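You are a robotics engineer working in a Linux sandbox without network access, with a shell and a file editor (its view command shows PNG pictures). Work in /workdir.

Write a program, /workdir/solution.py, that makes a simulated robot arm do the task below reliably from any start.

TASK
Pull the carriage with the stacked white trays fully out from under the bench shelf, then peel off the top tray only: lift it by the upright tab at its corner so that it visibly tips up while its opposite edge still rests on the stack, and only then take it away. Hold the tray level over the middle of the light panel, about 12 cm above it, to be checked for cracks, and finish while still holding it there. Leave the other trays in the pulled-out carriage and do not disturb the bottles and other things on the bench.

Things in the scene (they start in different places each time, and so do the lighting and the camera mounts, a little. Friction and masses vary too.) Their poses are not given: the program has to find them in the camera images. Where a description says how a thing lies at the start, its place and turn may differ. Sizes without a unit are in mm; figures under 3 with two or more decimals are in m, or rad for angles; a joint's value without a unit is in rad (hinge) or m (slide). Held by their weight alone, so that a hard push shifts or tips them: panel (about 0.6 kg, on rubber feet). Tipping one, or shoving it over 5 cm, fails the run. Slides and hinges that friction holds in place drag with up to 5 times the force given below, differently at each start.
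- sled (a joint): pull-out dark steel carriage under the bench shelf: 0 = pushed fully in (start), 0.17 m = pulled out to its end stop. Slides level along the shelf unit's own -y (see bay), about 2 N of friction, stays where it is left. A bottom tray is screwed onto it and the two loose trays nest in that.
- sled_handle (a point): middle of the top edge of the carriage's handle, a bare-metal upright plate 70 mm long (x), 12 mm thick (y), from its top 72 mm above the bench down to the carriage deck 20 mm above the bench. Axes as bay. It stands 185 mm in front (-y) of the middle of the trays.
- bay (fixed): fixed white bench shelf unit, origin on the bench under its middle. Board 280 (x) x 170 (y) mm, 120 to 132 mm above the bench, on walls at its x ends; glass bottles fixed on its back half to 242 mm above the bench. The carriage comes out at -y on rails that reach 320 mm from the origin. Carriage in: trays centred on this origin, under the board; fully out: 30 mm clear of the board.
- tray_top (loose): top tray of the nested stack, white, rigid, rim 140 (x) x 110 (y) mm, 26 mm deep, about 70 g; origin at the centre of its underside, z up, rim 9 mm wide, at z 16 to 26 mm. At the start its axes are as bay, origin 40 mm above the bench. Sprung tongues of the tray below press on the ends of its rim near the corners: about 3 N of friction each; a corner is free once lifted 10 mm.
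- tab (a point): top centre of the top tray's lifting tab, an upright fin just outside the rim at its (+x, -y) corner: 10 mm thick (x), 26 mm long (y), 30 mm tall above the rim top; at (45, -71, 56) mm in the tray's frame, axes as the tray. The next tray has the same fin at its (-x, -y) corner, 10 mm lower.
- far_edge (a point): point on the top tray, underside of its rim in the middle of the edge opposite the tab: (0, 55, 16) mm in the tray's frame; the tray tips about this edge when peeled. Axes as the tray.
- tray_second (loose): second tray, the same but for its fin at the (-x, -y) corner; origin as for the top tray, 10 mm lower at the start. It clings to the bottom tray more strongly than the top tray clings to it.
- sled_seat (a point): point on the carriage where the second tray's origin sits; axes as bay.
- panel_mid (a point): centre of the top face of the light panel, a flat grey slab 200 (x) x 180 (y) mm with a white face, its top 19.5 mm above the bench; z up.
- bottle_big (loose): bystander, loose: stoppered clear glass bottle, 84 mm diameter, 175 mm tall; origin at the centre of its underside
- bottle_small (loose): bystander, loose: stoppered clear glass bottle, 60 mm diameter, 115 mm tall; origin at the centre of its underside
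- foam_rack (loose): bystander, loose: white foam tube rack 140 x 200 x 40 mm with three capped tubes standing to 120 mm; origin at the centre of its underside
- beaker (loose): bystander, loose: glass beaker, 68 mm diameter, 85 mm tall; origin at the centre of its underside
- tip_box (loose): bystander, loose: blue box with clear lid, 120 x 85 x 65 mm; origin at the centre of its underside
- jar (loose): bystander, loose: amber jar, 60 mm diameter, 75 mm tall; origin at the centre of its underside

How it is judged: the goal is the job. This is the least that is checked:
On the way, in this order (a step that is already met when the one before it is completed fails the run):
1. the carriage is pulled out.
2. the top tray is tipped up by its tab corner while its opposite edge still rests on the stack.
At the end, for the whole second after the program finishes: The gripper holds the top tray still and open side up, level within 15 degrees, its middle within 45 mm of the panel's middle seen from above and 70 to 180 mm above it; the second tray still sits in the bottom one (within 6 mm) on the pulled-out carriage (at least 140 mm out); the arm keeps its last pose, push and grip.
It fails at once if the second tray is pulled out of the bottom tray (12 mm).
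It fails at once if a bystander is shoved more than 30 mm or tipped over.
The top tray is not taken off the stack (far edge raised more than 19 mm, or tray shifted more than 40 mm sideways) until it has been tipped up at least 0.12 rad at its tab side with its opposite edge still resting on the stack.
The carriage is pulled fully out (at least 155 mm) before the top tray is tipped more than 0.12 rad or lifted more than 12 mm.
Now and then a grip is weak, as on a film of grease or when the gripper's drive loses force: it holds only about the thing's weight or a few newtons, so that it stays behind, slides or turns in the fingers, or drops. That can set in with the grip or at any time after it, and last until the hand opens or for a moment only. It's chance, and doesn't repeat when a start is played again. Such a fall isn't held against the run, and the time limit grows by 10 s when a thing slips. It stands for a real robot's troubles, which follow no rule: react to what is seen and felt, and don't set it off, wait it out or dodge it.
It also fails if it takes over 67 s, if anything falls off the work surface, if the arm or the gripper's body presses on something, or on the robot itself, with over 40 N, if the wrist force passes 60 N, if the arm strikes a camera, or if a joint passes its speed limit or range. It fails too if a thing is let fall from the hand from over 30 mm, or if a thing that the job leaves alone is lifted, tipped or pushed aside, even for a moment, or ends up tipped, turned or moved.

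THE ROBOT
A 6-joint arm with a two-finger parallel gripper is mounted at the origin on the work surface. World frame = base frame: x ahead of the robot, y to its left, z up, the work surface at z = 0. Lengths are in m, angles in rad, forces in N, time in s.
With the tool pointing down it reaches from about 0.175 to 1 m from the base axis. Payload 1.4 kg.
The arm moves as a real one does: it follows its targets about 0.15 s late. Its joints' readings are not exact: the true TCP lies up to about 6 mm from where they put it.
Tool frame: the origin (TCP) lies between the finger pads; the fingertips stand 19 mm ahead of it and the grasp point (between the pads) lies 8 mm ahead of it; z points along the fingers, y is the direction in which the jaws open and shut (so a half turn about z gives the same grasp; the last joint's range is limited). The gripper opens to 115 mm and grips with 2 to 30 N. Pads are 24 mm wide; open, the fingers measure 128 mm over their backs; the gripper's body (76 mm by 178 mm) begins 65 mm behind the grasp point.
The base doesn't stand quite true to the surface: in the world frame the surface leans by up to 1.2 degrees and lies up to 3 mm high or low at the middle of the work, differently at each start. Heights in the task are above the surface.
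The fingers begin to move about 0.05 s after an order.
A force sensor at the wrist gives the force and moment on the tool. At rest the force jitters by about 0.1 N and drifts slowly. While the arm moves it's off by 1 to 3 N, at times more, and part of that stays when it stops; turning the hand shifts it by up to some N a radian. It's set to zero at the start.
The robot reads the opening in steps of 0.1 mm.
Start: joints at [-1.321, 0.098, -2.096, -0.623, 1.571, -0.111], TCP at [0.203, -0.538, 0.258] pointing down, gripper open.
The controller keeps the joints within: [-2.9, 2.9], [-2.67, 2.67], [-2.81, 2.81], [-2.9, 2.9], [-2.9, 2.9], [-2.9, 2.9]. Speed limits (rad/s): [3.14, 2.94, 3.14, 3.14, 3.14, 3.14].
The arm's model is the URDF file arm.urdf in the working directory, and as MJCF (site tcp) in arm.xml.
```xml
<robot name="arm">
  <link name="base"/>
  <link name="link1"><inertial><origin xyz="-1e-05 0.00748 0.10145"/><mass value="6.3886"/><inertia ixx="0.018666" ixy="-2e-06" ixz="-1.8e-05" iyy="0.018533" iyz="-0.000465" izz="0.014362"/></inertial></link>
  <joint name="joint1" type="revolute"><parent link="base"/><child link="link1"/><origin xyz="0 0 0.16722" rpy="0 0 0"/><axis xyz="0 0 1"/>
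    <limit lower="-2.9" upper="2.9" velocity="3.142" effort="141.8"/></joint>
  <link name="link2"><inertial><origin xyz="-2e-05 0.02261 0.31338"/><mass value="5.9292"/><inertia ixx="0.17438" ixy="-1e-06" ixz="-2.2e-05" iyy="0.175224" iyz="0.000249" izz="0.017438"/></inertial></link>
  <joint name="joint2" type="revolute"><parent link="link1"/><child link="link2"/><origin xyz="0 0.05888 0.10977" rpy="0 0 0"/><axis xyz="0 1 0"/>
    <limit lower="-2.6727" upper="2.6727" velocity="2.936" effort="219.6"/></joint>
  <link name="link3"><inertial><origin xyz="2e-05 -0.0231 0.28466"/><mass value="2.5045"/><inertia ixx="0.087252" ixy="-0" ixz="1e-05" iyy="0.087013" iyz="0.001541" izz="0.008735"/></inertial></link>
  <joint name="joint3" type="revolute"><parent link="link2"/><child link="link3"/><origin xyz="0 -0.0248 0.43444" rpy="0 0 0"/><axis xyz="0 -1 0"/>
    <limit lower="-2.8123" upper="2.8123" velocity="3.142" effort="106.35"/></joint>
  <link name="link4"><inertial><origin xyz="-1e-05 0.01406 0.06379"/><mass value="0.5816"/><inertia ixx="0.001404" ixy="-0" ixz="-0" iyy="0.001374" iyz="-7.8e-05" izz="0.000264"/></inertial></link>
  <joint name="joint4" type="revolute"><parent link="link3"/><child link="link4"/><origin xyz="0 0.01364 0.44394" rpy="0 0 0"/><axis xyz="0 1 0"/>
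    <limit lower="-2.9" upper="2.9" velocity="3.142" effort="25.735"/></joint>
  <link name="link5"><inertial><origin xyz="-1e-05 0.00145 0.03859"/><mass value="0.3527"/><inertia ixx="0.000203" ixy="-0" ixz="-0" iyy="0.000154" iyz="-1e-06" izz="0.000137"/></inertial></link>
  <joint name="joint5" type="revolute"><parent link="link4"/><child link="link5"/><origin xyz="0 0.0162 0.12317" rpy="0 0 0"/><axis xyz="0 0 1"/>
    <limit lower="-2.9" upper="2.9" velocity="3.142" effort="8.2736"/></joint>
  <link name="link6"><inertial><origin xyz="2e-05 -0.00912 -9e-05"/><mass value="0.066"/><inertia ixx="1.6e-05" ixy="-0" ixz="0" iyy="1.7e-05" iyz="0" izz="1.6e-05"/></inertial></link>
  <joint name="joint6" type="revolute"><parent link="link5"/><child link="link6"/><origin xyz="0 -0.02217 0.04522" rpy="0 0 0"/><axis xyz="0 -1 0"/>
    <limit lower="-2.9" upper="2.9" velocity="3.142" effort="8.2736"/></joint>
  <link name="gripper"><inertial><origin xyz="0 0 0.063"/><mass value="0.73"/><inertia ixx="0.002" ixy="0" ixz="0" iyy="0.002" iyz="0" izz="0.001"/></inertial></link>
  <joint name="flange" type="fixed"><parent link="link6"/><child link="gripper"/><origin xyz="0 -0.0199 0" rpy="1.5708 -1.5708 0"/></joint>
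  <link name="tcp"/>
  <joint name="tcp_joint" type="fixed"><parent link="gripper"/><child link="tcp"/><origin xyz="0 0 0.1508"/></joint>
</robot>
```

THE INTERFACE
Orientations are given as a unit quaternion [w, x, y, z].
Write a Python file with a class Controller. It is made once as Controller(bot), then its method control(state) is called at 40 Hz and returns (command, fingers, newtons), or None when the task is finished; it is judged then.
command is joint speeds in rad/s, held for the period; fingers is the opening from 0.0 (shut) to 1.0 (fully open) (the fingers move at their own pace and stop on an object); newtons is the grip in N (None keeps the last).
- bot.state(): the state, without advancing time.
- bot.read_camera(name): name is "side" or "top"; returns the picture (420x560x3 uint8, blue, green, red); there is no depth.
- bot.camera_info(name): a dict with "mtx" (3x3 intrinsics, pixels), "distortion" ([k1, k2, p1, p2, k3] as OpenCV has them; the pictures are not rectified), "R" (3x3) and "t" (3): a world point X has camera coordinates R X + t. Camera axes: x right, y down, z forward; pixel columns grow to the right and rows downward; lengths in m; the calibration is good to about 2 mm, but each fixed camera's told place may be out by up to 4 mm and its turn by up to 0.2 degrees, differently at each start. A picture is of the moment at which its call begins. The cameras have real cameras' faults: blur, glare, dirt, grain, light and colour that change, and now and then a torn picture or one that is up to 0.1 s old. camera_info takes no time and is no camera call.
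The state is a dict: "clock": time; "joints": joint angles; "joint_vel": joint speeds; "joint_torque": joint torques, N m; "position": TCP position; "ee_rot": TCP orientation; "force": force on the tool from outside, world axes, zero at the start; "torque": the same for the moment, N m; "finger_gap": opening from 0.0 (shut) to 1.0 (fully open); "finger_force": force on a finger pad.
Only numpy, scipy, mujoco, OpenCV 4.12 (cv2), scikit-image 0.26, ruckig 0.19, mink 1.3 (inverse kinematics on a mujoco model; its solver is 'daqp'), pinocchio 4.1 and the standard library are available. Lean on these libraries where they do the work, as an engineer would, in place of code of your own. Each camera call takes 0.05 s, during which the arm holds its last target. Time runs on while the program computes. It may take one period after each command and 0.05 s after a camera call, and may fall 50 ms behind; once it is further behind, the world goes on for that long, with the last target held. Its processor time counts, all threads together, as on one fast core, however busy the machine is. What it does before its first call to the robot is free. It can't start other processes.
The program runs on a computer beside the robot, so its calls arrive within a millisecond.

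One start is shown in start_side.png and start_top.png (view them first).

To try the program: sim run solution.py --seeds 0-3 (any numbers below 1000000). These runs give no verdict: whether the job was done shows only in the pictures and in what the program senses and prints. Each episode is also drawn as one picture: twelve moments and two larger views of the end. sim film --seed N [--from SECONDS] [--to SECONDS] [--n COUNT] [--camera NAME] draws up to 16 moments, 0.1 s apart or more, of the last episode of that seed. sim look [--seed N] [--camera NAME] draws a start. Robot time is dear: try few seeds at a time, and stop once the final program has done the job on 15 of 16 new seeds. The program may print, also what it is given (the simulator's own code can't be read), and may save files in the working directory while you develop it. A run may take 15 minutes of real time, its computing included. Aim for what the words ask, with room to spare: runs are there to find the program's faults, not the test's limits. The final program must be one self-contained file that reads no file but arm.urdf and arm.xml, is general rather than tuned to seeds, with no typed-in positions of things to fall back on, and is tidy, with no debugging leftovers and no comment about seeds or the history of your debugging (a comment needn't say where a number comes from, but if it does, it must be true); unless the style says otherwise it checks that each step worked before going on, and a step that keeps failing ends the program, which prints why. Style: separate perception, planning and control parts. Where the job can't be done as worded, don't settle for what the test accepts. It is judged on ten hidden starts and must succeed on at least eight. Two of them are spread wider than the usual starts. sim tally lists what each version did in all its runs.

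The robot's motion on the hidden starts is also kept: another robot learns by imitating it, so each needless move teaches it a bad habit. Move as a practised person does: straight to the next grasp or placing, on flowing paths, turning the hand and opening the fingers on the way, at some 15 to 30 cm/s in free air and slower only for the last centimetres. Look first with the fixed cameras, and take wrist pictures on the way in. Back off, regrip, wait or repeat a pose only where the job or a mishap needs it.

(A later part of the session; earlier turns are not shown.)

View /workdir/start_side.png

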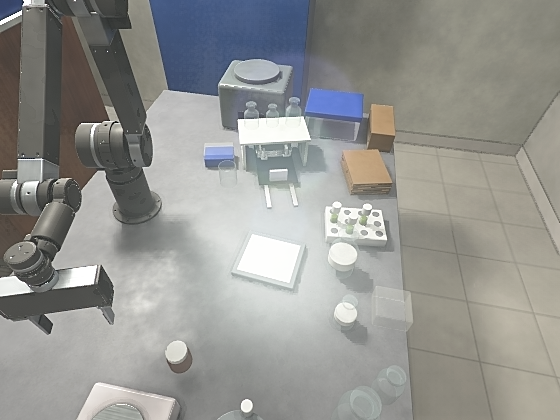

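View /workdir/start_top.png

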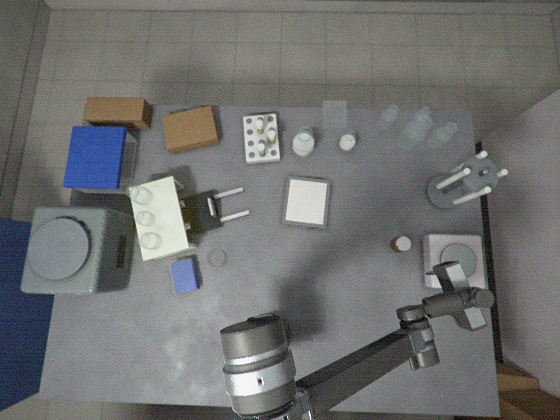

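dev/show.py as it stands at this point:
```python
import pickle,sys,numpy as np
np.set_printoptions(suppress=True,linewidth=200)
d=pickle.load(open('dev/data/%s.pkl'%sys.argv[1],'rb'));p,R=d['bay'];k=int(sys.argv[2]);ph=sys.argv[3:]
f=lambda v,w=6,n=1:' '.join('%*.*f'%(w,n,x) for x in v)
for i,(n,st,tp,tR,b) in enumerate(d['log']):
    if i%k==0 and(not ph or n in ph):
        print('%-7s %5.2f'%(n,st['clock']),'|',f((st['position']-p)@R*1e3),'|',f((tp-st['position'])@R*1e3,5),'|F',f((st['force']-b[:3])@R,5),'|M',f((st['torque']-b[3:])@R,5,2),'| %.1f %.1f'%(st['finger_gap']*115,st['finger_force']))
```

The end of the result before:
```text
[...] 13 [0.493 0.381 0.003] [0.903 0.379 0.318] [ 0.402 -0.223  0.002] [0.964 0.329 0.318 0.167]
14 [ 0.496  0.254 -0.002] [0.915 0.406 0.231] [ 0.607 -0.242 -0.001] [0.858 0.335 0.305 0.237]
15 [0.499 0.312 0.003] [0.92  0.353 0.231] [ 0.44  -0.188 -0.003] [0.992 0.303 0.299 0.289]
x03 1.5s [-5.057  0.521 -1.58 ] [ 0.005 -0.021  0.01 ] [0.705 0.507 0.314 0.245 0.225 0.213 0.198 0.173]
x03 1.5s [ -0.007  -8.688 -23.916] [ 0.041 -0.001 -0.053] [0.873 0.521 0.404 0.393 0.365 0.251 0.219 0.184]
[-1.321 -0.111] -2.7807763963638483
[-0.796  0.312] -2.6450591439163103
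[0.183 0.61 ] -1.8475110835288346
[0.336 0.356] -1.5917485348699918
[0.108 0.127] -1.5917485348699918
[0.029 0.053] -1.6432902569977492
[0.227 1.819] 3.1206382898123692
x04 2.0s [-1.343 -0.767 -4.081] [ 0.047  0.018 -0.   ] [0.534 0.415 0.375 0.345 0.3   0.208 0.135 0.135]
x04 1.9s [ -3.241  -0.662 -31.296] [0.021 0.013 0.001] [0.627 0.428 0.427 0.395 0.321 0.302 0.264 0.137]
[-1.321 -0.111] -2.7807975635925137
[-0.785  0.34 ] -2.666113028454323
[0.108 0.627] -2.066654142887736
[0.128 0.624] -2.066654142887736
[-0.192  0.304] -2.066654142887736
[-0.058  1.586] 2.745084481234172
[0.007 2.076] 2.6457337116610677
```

```bash
cd /workdir; cat solution.py dev/wrap.py > dev/exp.py; sim run dev/exp.py --seeds 20-25
```

```text
seed 20: ran (14.32 s, 0.25 s of it while the program computed)
  peaks (forces smoothed over 0.04 s; joint_speed as a share of its limit): {'wrist_N': 16.08, 'joint_speed': 0.78}
  printed:
      moments 20 [47.9 36.7]
      moments 24 [49.3 36.4]
    Done: the top tray is held level over the light panel.
    log y5289_2144 yaw -0.40 stack y -0.1624
seed 21: ran (16.09 s, 0.27 s of it while the program computed)
  peaks (forces smoothed over 0.04 s; joint_speed as a share of its limit): {'wrist_N': 19.84, 'joint_speed': 0.76}
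  printed:
      moments 20 [54.4 28.9]
      moments 24 [51.1 34.3]
    Done: the top tray is held level over the light panel.
    log y5616_3069 yaw 0.01 stack y -0.1687
seed 22: ran (15.68 s, 0.26 s of it while the program computed)
  peaks (forces smoothed over 0.04 s; joint_speed as a share of its limit): {'wrist_N': 15.75, 'joint_speed': 0.78}
  printed:
      moments 20 [49.6 28.8]
      moments 24 [48.7 31.2]
    Done: the top tray is held level over the light panel.
    log y4358_3753 yaw 0.01 stack y -0.1637
seed 23: ran (14.6 s, 0.28 s of it while the program computed)
  peaks (forces smoothed over 0.04 s; joint_speed as a share of its limit): {'wrist_N': 19.54, 'joint_speed': 0.61}
  printed:
      moments 20 [53.2 40.5]
      moments 24 [49.5 43.1]
    Done: the top tray is held level over the light panel.
    log y4704_3391 yaw -0.31 stack y -0.1620
seed 24: ran (14.57 s, 0.24 s of it while the program computed)
  peaks (forces smoothed over 0.04 s; joint_speed as a share of its limit): {'wrist_N': 22.42, 'joint_speed': 0.61}
  printed:
      moments 20 [33.4 23. ]
      moments 24 [33.8 26.5]
    Done: the top tray is held level over the light panel.
    log y5474_2250 yaw -0.50 stack y -0.1682
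seed 25: ran (14.96 s, 0.28 s of it while the program computed)
  peaks (forces smoothed over 0.04 s; joint_speed as a share of its limit): {'wrist_N': 19.23, 'joint_speed': 0.62}
  printed:
      moments 20 [53.5 30.4]
      moments 24 [50.9 30. ]
    Done: the top tray is held level over the light panel.
    log y6163_2334 yaw -0.33 stack y -0.1651
seed 20 drawn, picture: /workdir/pics/film_27_20.png
seed 21 drawn, picture: /workdir/pics/film_27_21.png
seed 22 drawn, picture: /workdir/pics/film_27_22.png
seed 23 drawn, picture: /workdir/pics/film_27_23.png
seed 24 drawn, picture: /workdir/pics/film_27_24.png
seed 25 drawn, picture: /workdir/pics/film_27_25.png
6 run
```

```bash
cd /workdir; cat > dev/ends.py <<'E'
import cv2,sys,numpy as np
ims=[cv2.imread(f)[675:] for f in sys.argv[1:]]
ims=[np.hstack([i[110:360,110:520],i[90:420,700:1080][:330][::1][:250+80][40:290]]) for i in ims]
if len(ims)%2:ims.append(ims[0]*0)
cv2.imwrite('dev/z.png',cv2.resize(np.vstack([np.hstack(ims[i:i+2]) for i in range(0,len(ims),2)]),None,fx=1.3,fy=1.3,interpolation=cv2.INTER_CUBIC))
E
python3 dev/ends.py pics/film_27_2*.png; python3 dev/show.py y4704_3391 2 pinch pull_to_stop pull_carriage peel carry | head -130
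```

View /workdir/dev/z.png

```text
pinch    4.38 |    0.1 -187.6   72.7 |  -0.1  -0.4  -1.7 |F  -0.1  -0.0   0.0 |M  0.01  0.00  0.05 | 45.0 0.0
pinch    4.42 |    0.3 -187.4   72.3 |  -0.3  -0.6  -1.3 |F  -0.1   0.1   0.1 |M  0.01  0.00  0.05 | 45.0 0.0
pinch    4.47 |    0.6 -187.3   72.4 |  -0.6  -0.7  -1.4 |F   0.1   0.2   0.4 |M  0.00 -0.01  0.05 | 41.5 0.0
pinch    4.53 |    0.8 -187.1   72.6 |  -0.8  -0.9  -1.6 |F   0.2   0.3   0.3 |M  0.00 -0.00  0.05 | 35.2 0.0
pinch    4.58 |    0.9 -186.6   72.7 |  -0.9  -0.4  -1.7 |F   1.5   6.6  -5.0 |M  1.00 -0.28 -0.00 | 29.5 3.0
pinch    4.62 |    0.9 -186.5   72.7 |  -0.9   1.5  -1.7 |F  -2.3   5.1  -1.0 |M  0.74  0.39  0.06 | 21.5 2.0
pinch    4.67 |    0.9 -186.3   72.7 |  -0.9   2.4  -1.7 |F  -3.1   4.3   3.0 |M  0.72  0.57  0.05 | 12.7 1.9
pinch    4.72 |    1.1 -186.5   72.5 |  -1.1   2.6  -1.5 |F  -3.9  -4.3   5.1 |M -0.89  0.66 -0.02 | 12.0 3.0
pinch    4.78 |    1.1 -185.6   72.5 |  -1.1   1.7  -1.5 |F  -6.6  -3.8  10.2 |M -0.80  1.15 -0.10 | 11.9 12.0
pinch    4.83 |    1.1 -184.7   72.5 |  -1.1   0.9  -1.5 |F  -7.9  -3.4  11.0 |M -0.81  1.35 -0.09 | 11.9 12.0
pull_to_stop  4.88 |    1.1 -184.2   72.5 |  -1.2  -0.5  -1.4 |F  -7.9  -3.7  11.3 |M -0.81  1.39 -0.10 | 11.9 12.0
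pull_to_stop  4.92 |    1.1 -184.0   72.5 |  -1.2  -3.3  -1.3 |F  -7.3  -3.6  10.5 |M -0.79  1.26 -0.11 | 11.9 12.0
pull_to_stop  4.97 |    1.1 -184.0   72.5 |  -1.2  -7.7  -1.3 |F  -7.2  -2.7  10.3 |M -0.67  1.27 -0.10 | 11.9 12.0
pull_to_stop  5.03 |    1.1 -184.1   72.5 |  -1.3 -13.8  -1.2 |F  -3.5   6.2   3.7 |M  0.77  0.55 -0.11 | 12.0 12.0
pull_to_stop  5.08 |    1.2 -185.6   72.5 |  -1.4 -19.9  -1.2 |F  -7.5   6.0   6.9 |M  0.80  1.20 -0.09 | 12.0 12.0
pull_to_stop  5.12 |    1.2 -189.2   72.5 |  -1.5 -24.4  -1.1 |F  -7.5   6.6   7.2 |M  0.87  1.21 -0.12 | 12.0 12.0
pull_to_stop  5.17 |    1.2 -194.6   72.5 |  -1.5 -27.0  -1.1 |F  -4.6   6.5   4.8 |M  0.87  0.78 -0.14 | 12.0 12.0
pull_to_stop  5.22 |    1.3 -201.4   72.6 |  -1.6 -28.2  -1.2 |F  -2.8   6.1   3.8 |M  0.84  0.56 -0.14 | 12.0 12.0
pull_to_stop  5.28 |    1.4 -209.0   72.7 |  -1.7 -28.6  -1.2 |F  -1.8   5.9   3.4 |M  0.81  0.34 -0.12 | 12.0 12.0
pull_to_stop  5.33 |    1.4 -216.9   72.7 |  -1.7 -28.7  -1.2 |F  -1.6   5.2   2.7 |M  0.81  0.23 -0.13 | 12.0 12.0
pull_to_stop  5.38 |    1.5 -224.9   72.7 |  -1.8 -28.6  -1.3 |F  -1.5   5.4   2.6 |M  0.81  0.23 -0.11 | 12.0 12.0
pull_to_stop  5.42 |    1.5 -232.9   72.8 |  -1.9 -28.6  -1.3 |F  -1.2   5.1   3.1 |M  0.81  0.30 -0.12 | 12.0 12.0
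pull_to_stop  5.47 |    1.6 -241.0   72.8 |  -1.9 -28.6  -1.3 |F  -1.8   6.0   3.0 |M  0.81  0.35 -0.10 | 12.0 12.0
pull_to_stop  5.53 |    1.7 -249.0   72.9 |  -2.0 -28.6  -1.4 |F  -2.8   5.5   4.3 |M  0.81  0.41 -0.11 | 12.0 12.0
pull_to_stop  5.58 |    1.7 -257.0   72.9 |  -2.1 -28.5  -1.4 |F  -2.6   5.4   4.7 |M  0.82  0.45 -0.10 | 12.0 12.0
pull_to_stop  5.62 |    1.8 -265.1   73.0 |  -2.1 -28.5  -1.4 |F  -3.1   5.5   4.9 |M  0.83  0.48 -0.10 | 12.0 12.0
pull_to_stop  5.67 |    1.9 -273.1   73.0 |  -2.3 -28.5  -1.4 |F  -3.3   5.4   5.9 |M  0.84  0.48 -0.10 | 12.0 12.0
pull_to_stop  5.72 |    1.9 -281.2   73.1 |  -2.3 -28.4  -1.4 |F  -2.9   5.3   6.5 |M  0.85  0.47 -0.11 | 12.0 12.0
pull_to_stop  5.78 |    2.0 -289.2   73.1 |  -2.4 -28.4  -1.4 |F  -2.8   5.3   6.6 |M  0.86  0.45 -0.10 | 12.0 12.0
pull_to_stop  5.83 |    2.1 -297.2   73.2 |  -2.5 -28.0  -1.4 |F  -2.3   5.5   5.8 |M  0.84  0.41 -0.11 | 12.0 12.0
pull_to_stop  5.88 |    2.1 -305.3   73.2 |  -2.6 -26.0  -1.5 |F  -1.7   4.5   6.5 |M  0.85  0.35 -0.10 | 12.0 12.0
pull_to_stop  5.92 |    2.2 -313.2   73.3 |  -2.6 -22.4  -1.5 |F  -1.6   4.4   6.1 |M  0.80  0.17 -0.09 | 11.9 12.0
pull_to_stop  5.97 |    2.3 -320.5   73.3 |  -2.7 -17.6  -1.5 |F   0.1   4.5   4.4 |M  0.75 -0.04 -0.07 | 11.9 12.0
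pull_to_stop  6.03 |    2.3 -326.6   73.4 |  -2.8 -12.8  -1.5 |F   0.8   4.3   3.3 |M  0.72 -0.21 -0.02 | 11.9 12.0
pull_to_stop  6.08 |    2.3 -331.4   73.4 |  -2.8  -9.3  -1.5 |F   2.4   4.3   3.2 |M  0.69 -0.38 -0.01 | 11.9 12.0
pull_to_stop  6.12 |    2.3 -334.8   73.4 |  -2.8  -7.2  -1.5 |F   3.0   3.9   3.0 |M  0.72 -0.49  0.00 | 11.9 12.0
pull_to_stop  6.17 |    2.4 -337.1   73.4 |  -2.8  -6.1  -1.5 |F   3.4   4.0   3.4 |M  0.76 -0.50 -0.01 | 11.9 12.0
pull_to_stop  6.22 |    2.4 -338.9   73.4 |  -2.8  -5.6  -1.5 |F   3.7   4.4   3.2 |M  0.79 -0.60 -0.04 | 11.9 12.0
pull_to_stop  6.28 |    2.4 -340.3   73.4 |  -2.8  -5.4  -1.5 |F   3.7   4.7   3.2 |M  0.80 -0.60 -0.07 | 11.9 12.0
pull_to_stop  6.33 |    2.4 -341.7   73.4 |  -2.8  -5.3  -1.5 |F   3.9   4.6   3.2 |M  0.81 -0.56 -0.08 | 11.9 12.0
pull_to_stop  6.38 |    2.4 -342.9   73.4 |  -2.8  -5.3  -1.5 |F   4.2   4.6   3.2 |M  0.81 -0.59 -0.09 | 11.9 12.0
pull_to_stop  6.42 |    2.4 -344.2   73.5 |  -2.8  -5.3  -1.5 |F   3.9   4.7   3.4 |M  0.81 -0.60 -0.10 | 11.9 12.0
pull_to_stop  6.47 |    2.5 -345.4   73.5 |  -2.7  -5.2  -1.5 |F   4.0   4.6   3.0 |M  0.82 -0.60 -0.09 | 11.9 12.0
pull_to_stop  6.53 |    2.5 -346.7   73.5 |  -2.7  -5.2  -1.5 |F   3.8   4.3   3.3 |M  0.81 -0.60 -0.09 | 11.9 12.0
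pull_carriage  6.58 |    2.4 -347.0   73.5 |  -2.6  -5.3  -1.4 |F   8.1  14.0  -4.6 |M  2.34 -1.42 -0.09 | 12.0 12.0
pull_carriage  6.62 |    2.5 -347.1   73.5 |  -1.9  -3.7  -1.0 |F   8.8  20.3  -8.1 |M  3.45 -1.57 -0.09 | 12.0 12.0
pull_carriage  6.67 |    2.5 -348.8   73.4 |  -0.7   0.4  -0.3 |F   1.9   7.2   3.4 |M  1.28 -0.32 -0.00 | 15.5 3.7
pull_carriage  6.72 |    2.0 -350.4   73.1 |   0.4   3.3   0.4 |F   0.3   0.4   0.3 |M -0.02  0.00  0.06 | 21.9 0.0
pinch    8.57 |   45.8 -233.0   94.4 |  -0.8  -0.0  -1.4 |F  -0.2  -0.3   0.0 |M  0.03  0.01  0.04 | 45.0 0.0
pinch    8.62 |   45.9 -232.9   94.4 |  -0.9  -0.1  -1.4 |F  -0.2  -0.1   0.3 |M  0.02  0.01  0.02 | 43.8 0.0
pinch    8.68 |   46.1 -232.8   94.5 |  -1.1  -0.3  -1.5 |F  -0.3  -0.0   0.2 |M  0.03 -0.01  0.03 | 38.6 0.0
pinch    8.72 |   46.3 -232.7   94.7 |  -1.3  -0.4  -1.7 |F  -0.1  -0.2   0.2 |M  0.02  0.01  0.04 | 31.6 0.0
pinch    8.78 |   46.3 -232.6   94.8 |  -1.3  -0.5  -1.8 |F  -0.3  -0.1   0.3 |M  0.02  0.00  0.04 | 24.0 0.0
pinch    8.82 |   46.3 -232.6   94.8 |  -1.3  -0.5  -1.8 |F  -0.4   0.0   0.2 |M  0.01  0.00  0.02 | 16.1 0.0
pinch    8.88 |   46.3 -232.5   94.7 |  -1.3  -0.5  -1.7 |F  -1.2  -0.3  -0.3 |M -0.06  0.22 -0.01 | 9.9 3.0
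pinch    8.93 |   46.3 -232.5   94.7 |  -1.4  -0.5  -1.7 |F  -2.5  -1.9   4.4 |M -0.28  0.42 -0.01 | 9.9 3.0
pinch    8.97 |   46.4 -232.5   94.7 |  -1.4  -0.5  -1.7 |F  -3.1  -2.4   6.0 |M -0.34  0.53 -0.05 | 9.8 30.0
pinch    9.03 |   46.4 -232.5   94.6 |  -1.4  -0.5  -1.6 |F  -3.7  -2.4   7.2 |M -0.35  0.63 -0.02 | 9.8 30.0
peel     9.07 |   46.4 -232.5   94.7 |  -1.4  -0.4  -1.0 |F  -3.8  -2.4   7.5 |M -0.38  0.66 -0.04 | 9.8 30.0
peel     9.12 |   46.4 -232.5   94.7 |  -1.5   0.2   0.8 |F  -3.8  -2.1   7.2 |M -0.29  0.66 -0.04 | 9.8 30.0
peel     9.18 |   46.4 -232.5   94.7 |  -1.4   0.9   3.0 |F  -2.6  -1.3   7.9 |M  0.02  0.44 -0.02 | 9.8 30.0
peel     9.22 |   46.2 -232.4   94.8 |  -1.2   1.6   5.0 |F  -0.2  -0.4   2.4 |M  0.45 -0.04 -0.01 | 9.8 30.0
peel     9.28 |   45.8 -232.2   95.4 |  -0.9   2.2   6.5 |F   0.5   0.2   1.6 |M  0.53 -0.22  0.00 | 9.8 30.0
peel     9.32 |   45.8 -231.6   97.1 |  -0.9   2.4   7.0 |F  -0.7  -1.8   2.0 |M  0.30 -0.06 -0.02 | 9.8 30.0
peel     9.38 |   45.9 -230.8   99.3 |  -0.9   2.5   7.0 |F  -0.5  -1.4   1.5 |M  0.18 -0.02 -0.00 | 9.8 30.0
peel     9.43 |   45.8 -230.0  101.5 |  -0.9   2.6   6.8 |F  -0.1  -1.6  -0.1 |M  0.11 -0.06  0.00 | 9.8 30.0
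peel     9.47 |   45.8 -229.2  103.8 |  -0.8   2.7   6.6 |F   0.1  -1.2  -0.8 |M  0.07 -0.11 -0.03 | 9.8 30.0
peel     9.53 |   45.7 -228.3  105.9 |  -0.8   2.8   6.6 |F  -0.5  -1.4  -0.6 |M  0.06 -0.13 -0.02 | 9.8 30.0
peel     9.57 |   45.7 -227.3  108.0 |  -0.8   2.8   6.5 |F  -0.5  -0.4  -0.1 |M  0.06 -0.05  0.06 | 9.8 30.0
peel     9.62 |   45.7 -226.4  110.1 |  -0.7   2.9   6.4 |F  -0.4  -0.9  -0.4 |M  0.02 -0.03  0.06 | 9.8 30.0
peel     9.68 |   45.7 -225.4  112.2 |  -0.7   3.0   6.3 |F  -0.7  -0.8  -0.7 |M  0.03 -0.04  0.05 | 9.8 30.0
peel     9.72 |   45.7 -224.4  114.3 |  -0.7   3.2   6.3 |F  -0.9  -0.5  -0.2 |M  0.03 -0.03  0.04 | 9.8 30.0
peel     9.78 |   45.7 -223.3  116.3 |  -0.7   3.3   6.2 |F  -0.2  -0.5   0.1 |M  0.05 -0.04  0.04 | 9.8 30.0
peel     9.82 |   45.7 -222.2  118.3 |  -0.7   3.4   6.1 |F  -0.3  -0.9  -0.5 |M  0.06 -0.04  0.04 | 9.8 30.0
peel     9.88 |   45.7 -221.1  120.3 |  -0.7   3.5   6.1 |F  -0.4  -1.3   0.1 |M  0.07 -0.05  0.06 | 9.8 30.0
peel     9.93 |   45.7 -219.9  122.3 |  -0.7   3.6   6.0 |F  -1.0  -1.0   0.3 |M  0.08 -0.03  0.04 | 9.8 30.0
peel     9.97 |   45.6 -218.8  124.2 |  -0.7   3.7   5.9 |F  -1.3  -0.6  -0.1 |M  0.10 -0.03  0.05 | 9.8 30.0
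peel    10.03 |   45.6 -217.5  126.1 |  -0.6   3.1   5.0 |F  -0.2  -1.2  -0.0 |M  0.10 -0.03  0.03 | 9.8 30.0
peel    10.07 |   45.7 -216.2  128.1 |  -0.7   1.9   3.1 |F  -0.6  -1.0  -0.3 |M  0.03 -0.01  0.04 | 9.8 30.0
carry   10.12 |   45.8 -215.0  129.8 |  -0.8   0.5   1.9 |F  -0.6  -1.1  -1.3 |M -0.04  0.01  0.06 | 9.8 30.0
carry   10.18 |   45.9 -214.0  130.9 |  -0.9  -0.8   2.3 |F  -0.2  -1.0  -1.5 |M -0.06  0.02  0.08 | 9.8 30.0
carry   10.22 |   45.8 -213.7  131.5 |  -0.8  -1.8   4.6 |F  -0.2  -0.1  -2.1 |M  0.17  0.01  0.07 | 9.8 30.0
carry   10.28 |   45.4 -213.9  132.0 |  -0.4  -2.2   7.0 |F  -0.2   1.0  -2.0 |M  0.45 -0.03  0.02 | 9.8 30.0
carry   10.32 |   45.0 -214.5  133.2 |   0.0  -2.3   8.7 |F  -0.1   0.5  -2.5 |M  0.42 -0.05  0.02 | 9.8 30.0
carry   10.38 |   44.7 -215.1  135.2 |   0.4  -2.4   9.6 |F  -0.7   0.3  -2.9 |M  0.29 -0.09  0.02 | 9.8 30.0
carry   10.43 |   44.6 -215.7  138.0 |   0.4  -2.5  10.1 |F  -0.7   0.6  -2.9 |M  0.20 -0.10  0.03 | 9.8 30.0
carry   10.47 |   45.0 -216.2  141.4 |   0.1  -3.2  11.5 |F  -0.1   0.2  -0.7 |M  0.24 -0.09  0.04 | 9.8 30.0
carry   10.53 |   45.4 -216.7  145.2 |  -0.3  -4.3  14.4 |F   0.2  -0.0  -0.8 |M  0.22 -0.05  0.05 | 9.8 30.0
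carry   10.57 |   45.7 -217.6  149.1 |  -0.3  -5.6  18.5 |F   0.2   0.1  -1.1 |M  0.23 -0.06  0.05 | 9.8 30.0
carry   10.62 |   45.7 -218.8  153.8 |   0.0  -7.3  23.4 |F  -0.1   0.5  -2.1 |M  0.23 -0.04  0.04 | 9.8 30.0
carry   10.68 |   45.7 -220.4  159.7 |   0.8  -9.6  28.2 |F  -0.4  -0.3  -1.4 |M  0.23 -0.02  0.04 | 9.8 30.0
carry   10.72 |   46.2 -222.1  167.3 |   1.7 -13.2  31.8 |F  -0.5   0.6  -1.7 |M  0.24 -0.04  0.04 | 9.8 30.0
carry   10.78 |   47.1 -224.4  176.6 |   2.9 -17.4  32.9 |F  -1.1   1.1  -2.4 |M  0.23 -0.03  0.05 | 9.8 30.0
carry   10.82 |   48.3 -227.7  187.1 |   4.6 -22.0  31.7 |F  -0.8   1.4  -2.0 |M  0.21 -0.03  0.04 | 9.8 30.0
carry   10.88 |   49.8 -232.7  197.9 |   6.8 -26.4  28.9 |F   0.4   0.0  -1.2 |M  0.19 -0.04  0.05 | 9.8 30.0
carry   10.93 |   51.6 -239.3  208.3 |   9.6 -30.4  25.2 |F  -0.1   0.6  -1.1 |M  0.12 -0.02  0.03 | 9.8 30.0
carry   10.97 |   54.2 -247.5  218.1 |  12.2 -33.8  21.0 |F  -0.1  -0.2  -1.2 |M  0.08 -0.02  0.04 | 9.8 30.0
carry   11.03 |   57.6 -257.2  226.7 |  14.2 -36.2  16.7 |F  -0.8   0.6   0.1 |M  0.05 -0.01  0.03 | 9.8 30.0
carry   11.07 |   61.9 -268.0  234.1 |  15.8 -37.7  12.8 |F  -1.1  -0.2  -0.5 |M -0.00 -0.02  0.03 | 9.8 30.0
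carry   11.12 |   66.6 -279.5  240.2 |  16.9 -38.6   9.4 |F  -1.0  -1.6  -0.5 |M -0.00 -0.03  0.03 | 9.8 30.0
carry   11.18 |   71.7 -291.1  244.9 |  17.7 -39.5   6.8 |F  -0.1  -0.4  -0.3 |M -0.02 -0.01  0.03 | 9.8 30.0
carry   11.22 |   77.3 -302.9  248.7 |  18.1 -40.2   4.7 |F  -0.5   0.5  -0.3 |M -0.02 -0.02  0.04 | 9.8 30.0
carry   11.28 |   83.2 -314.9  251.8 |  18.3 -40.7   2.9 |F  -0.2   0.5  -0.4 |M -0.02 -0.03  0.04 | 9.8 30.0
carry   11.32 |   89.1 -327.2  254.1 |  18.5 -41.1   1.6 |F  -1.5  -0.1   0.1 |M -0.03 -0.04  0.04 | 9.8 30.0
carry   11.38 |   95.1 -339.5  256.2 |  18.7 -41.3   0.1 |F  -0.8   0.6  -1.0 |M -0.02 -0.04  0.03 | 9.8 30.0
carry   11.43 |  101.0 -352.0  257.9 |  18.9 -41.4  -1.1 |F  -0.2   1.7  -0.8 |M -0.04 -0.03  0.04 | 9.8 30.0
carry   11.47 |  107.1 -364.5  259.1 |  19.0 -41.5  -2.2 |F   0.5   0.5  -1.4 |M -0.03 -0.02  0.04 | 9.8 30.0
carry   11.53 |  113.1 -377.1  259.9 |  19.2 -41.5  -2.9 |F   0.9  -0.4   0.0 |M -0.04 -0.04  0.03 | 9.8 30.0
carry   11.57 |  119.2 -389.6  260.4 |  19.2 -41.5  -3.7 |F   0.6  -1.2  -0.5 |M -0.02 -0.05  0.02 | 9.8 30.0
carry   11.62 |  125.2 -402.2  260.5 |  19.5 -41.4  -4.3 |F   0.5  -0.6  -0.7 |M -0.04 -0.04  0.03 | 9.8 30.0
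carry   11.68 |  131.2 -414.7  260.3 |  19.7 -41.4  -4.9 |F   0.6   0.2  -0.8 |M -0.04 -0.04  0.04 | 9.8 30.0
carry   11.72 |  137.4 -427.3  260.1 |  19.7 -41.4  -5.7 |F  -0.4   0.3  -0.7 |M -0.03 -0.03  0.04 | 9.8 30.0
carry   11.78 |  143.6 -439.8  259.7 |  19.7 -41.3  -6.6 |F  -0.0  -0.5   0.5 |M -0.02 -0.03  0.03 | 9.8 30.0
carry   11.82 |  149.8 -452.4  259.0 |  19.7 -41.2  -7.8 |F   0.6   0.2  -0.5 |M -0.03 -0.03  0.03 | 9.8 30.0
carry   11.88 |  156.0 -464.9  258.1 |  19.6 -41.0  -9.1 |F   0.4  -0.6  -0.2 |M -0.04 -0.03  0.03 | 9.8 30.0
carry   11.93 |  162.2 -477.4  256.9 |  19.5 -40.7 -11.0 |F  -0.1   0.0  -0.9 |M -0.04 -0.03  0.04 | 9.8 30.0
carry   11.97 |  168.5 -489.9  255.3 |  19.2 -40.3 -13.6 |F  -0.6  -0.5  -0.6 |M -0.03 -0.03  0.03 | 9.8 30.0
carry   12.03 |  174.7 -502.3  253.1 |  18.5 -38.9 -17.7 |F  -1.0   0.4  -1.1 |M -0.05 -0.03  0.04 | 9.8 30.0
carry   12.07 |  180.9 -514.5  250.3 |  16.3 -34.8 -23.3 |F  -0.5  -0.2  -0.5 |M -0.03 -0.03  0.04 | 9.8 30.0
carry   12.12 |  187.1 -526.3  246.4 |  12.3 -27.3 -28.8 |F  -0.7  -0.6  -0.5 |M -0.06 -0.03  0.04 | 9.8 30.0
carry   12.18 |  192.7 -536.8  240.9 |   7.5 -18.4 -32.0 |F  -0.5  -1.0  -1.0 |M -0.10 -0.08  0.03 | 9.8 30.0
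carry   12.22 |  197.0 -545.0  233.5 |   3.4 -10.6 -31.8 |F  -0.0  -1.4   0.7 |M -0.12 -0.09  0.03 | 9.8 30.0
carry   12.28 |  199.6 -550.6  224.6 |   0.8  -5.1 -28.4 |F   0.3  -0.5   0.3 |M -0.09 -0.06  0.03 | 9.8 30.0
carry   12.32 |  200.8 -553.7  215.7 |  -0.4  -2.0 -23.1 |F   0.6  -1.5  -0.6 |M -0.08 -0.07  0.03 | 9.8 30.0
carry   12.38 |  201.1 -555.3  207.7 |  -0.7  -0.4 -16.8 |F  -0.4  -1.0  -1.0 |M -0.06 -0.06  0.04 | 9.8 30.0
carry   12.43 |  200.9 -555.9  201.2 |  -0.5   0.2 -10.9 |F   0.3  -1.1  -0.8 |M -0.06 -0.04  0.03 | 9.8 30.0
carry   12.47 |  200.7 -556.0  196.7 |  -0.3   0.2  -6.4 |F  -0.4  -0.3  -0.5 |M -0.03 -0.04  0.03 | 9.8 30.0
carry   12.53 |  200.7 -555.9  194.1 |  -0.2   0.2  -3.8 |F  -0.0  -0.3  -1.0 |M -0.04 -0.04  0.04 | 9.8 30.0
carry   12.57 |  200.9 -555.9  193.2 |  -0.4   0.2  -2.9 |F  -0.2  -0.1  -1.1 |M -0.05 -0.03  0.03 | 9.8 30.0
carry   12.62 |  201.3 -556.1  193.3 |  -0.8   0.3  -3.0 |F   0.0  -0.4  -0.8 |M -0.01 -0.04  0.02 | 9.8 30.0
```

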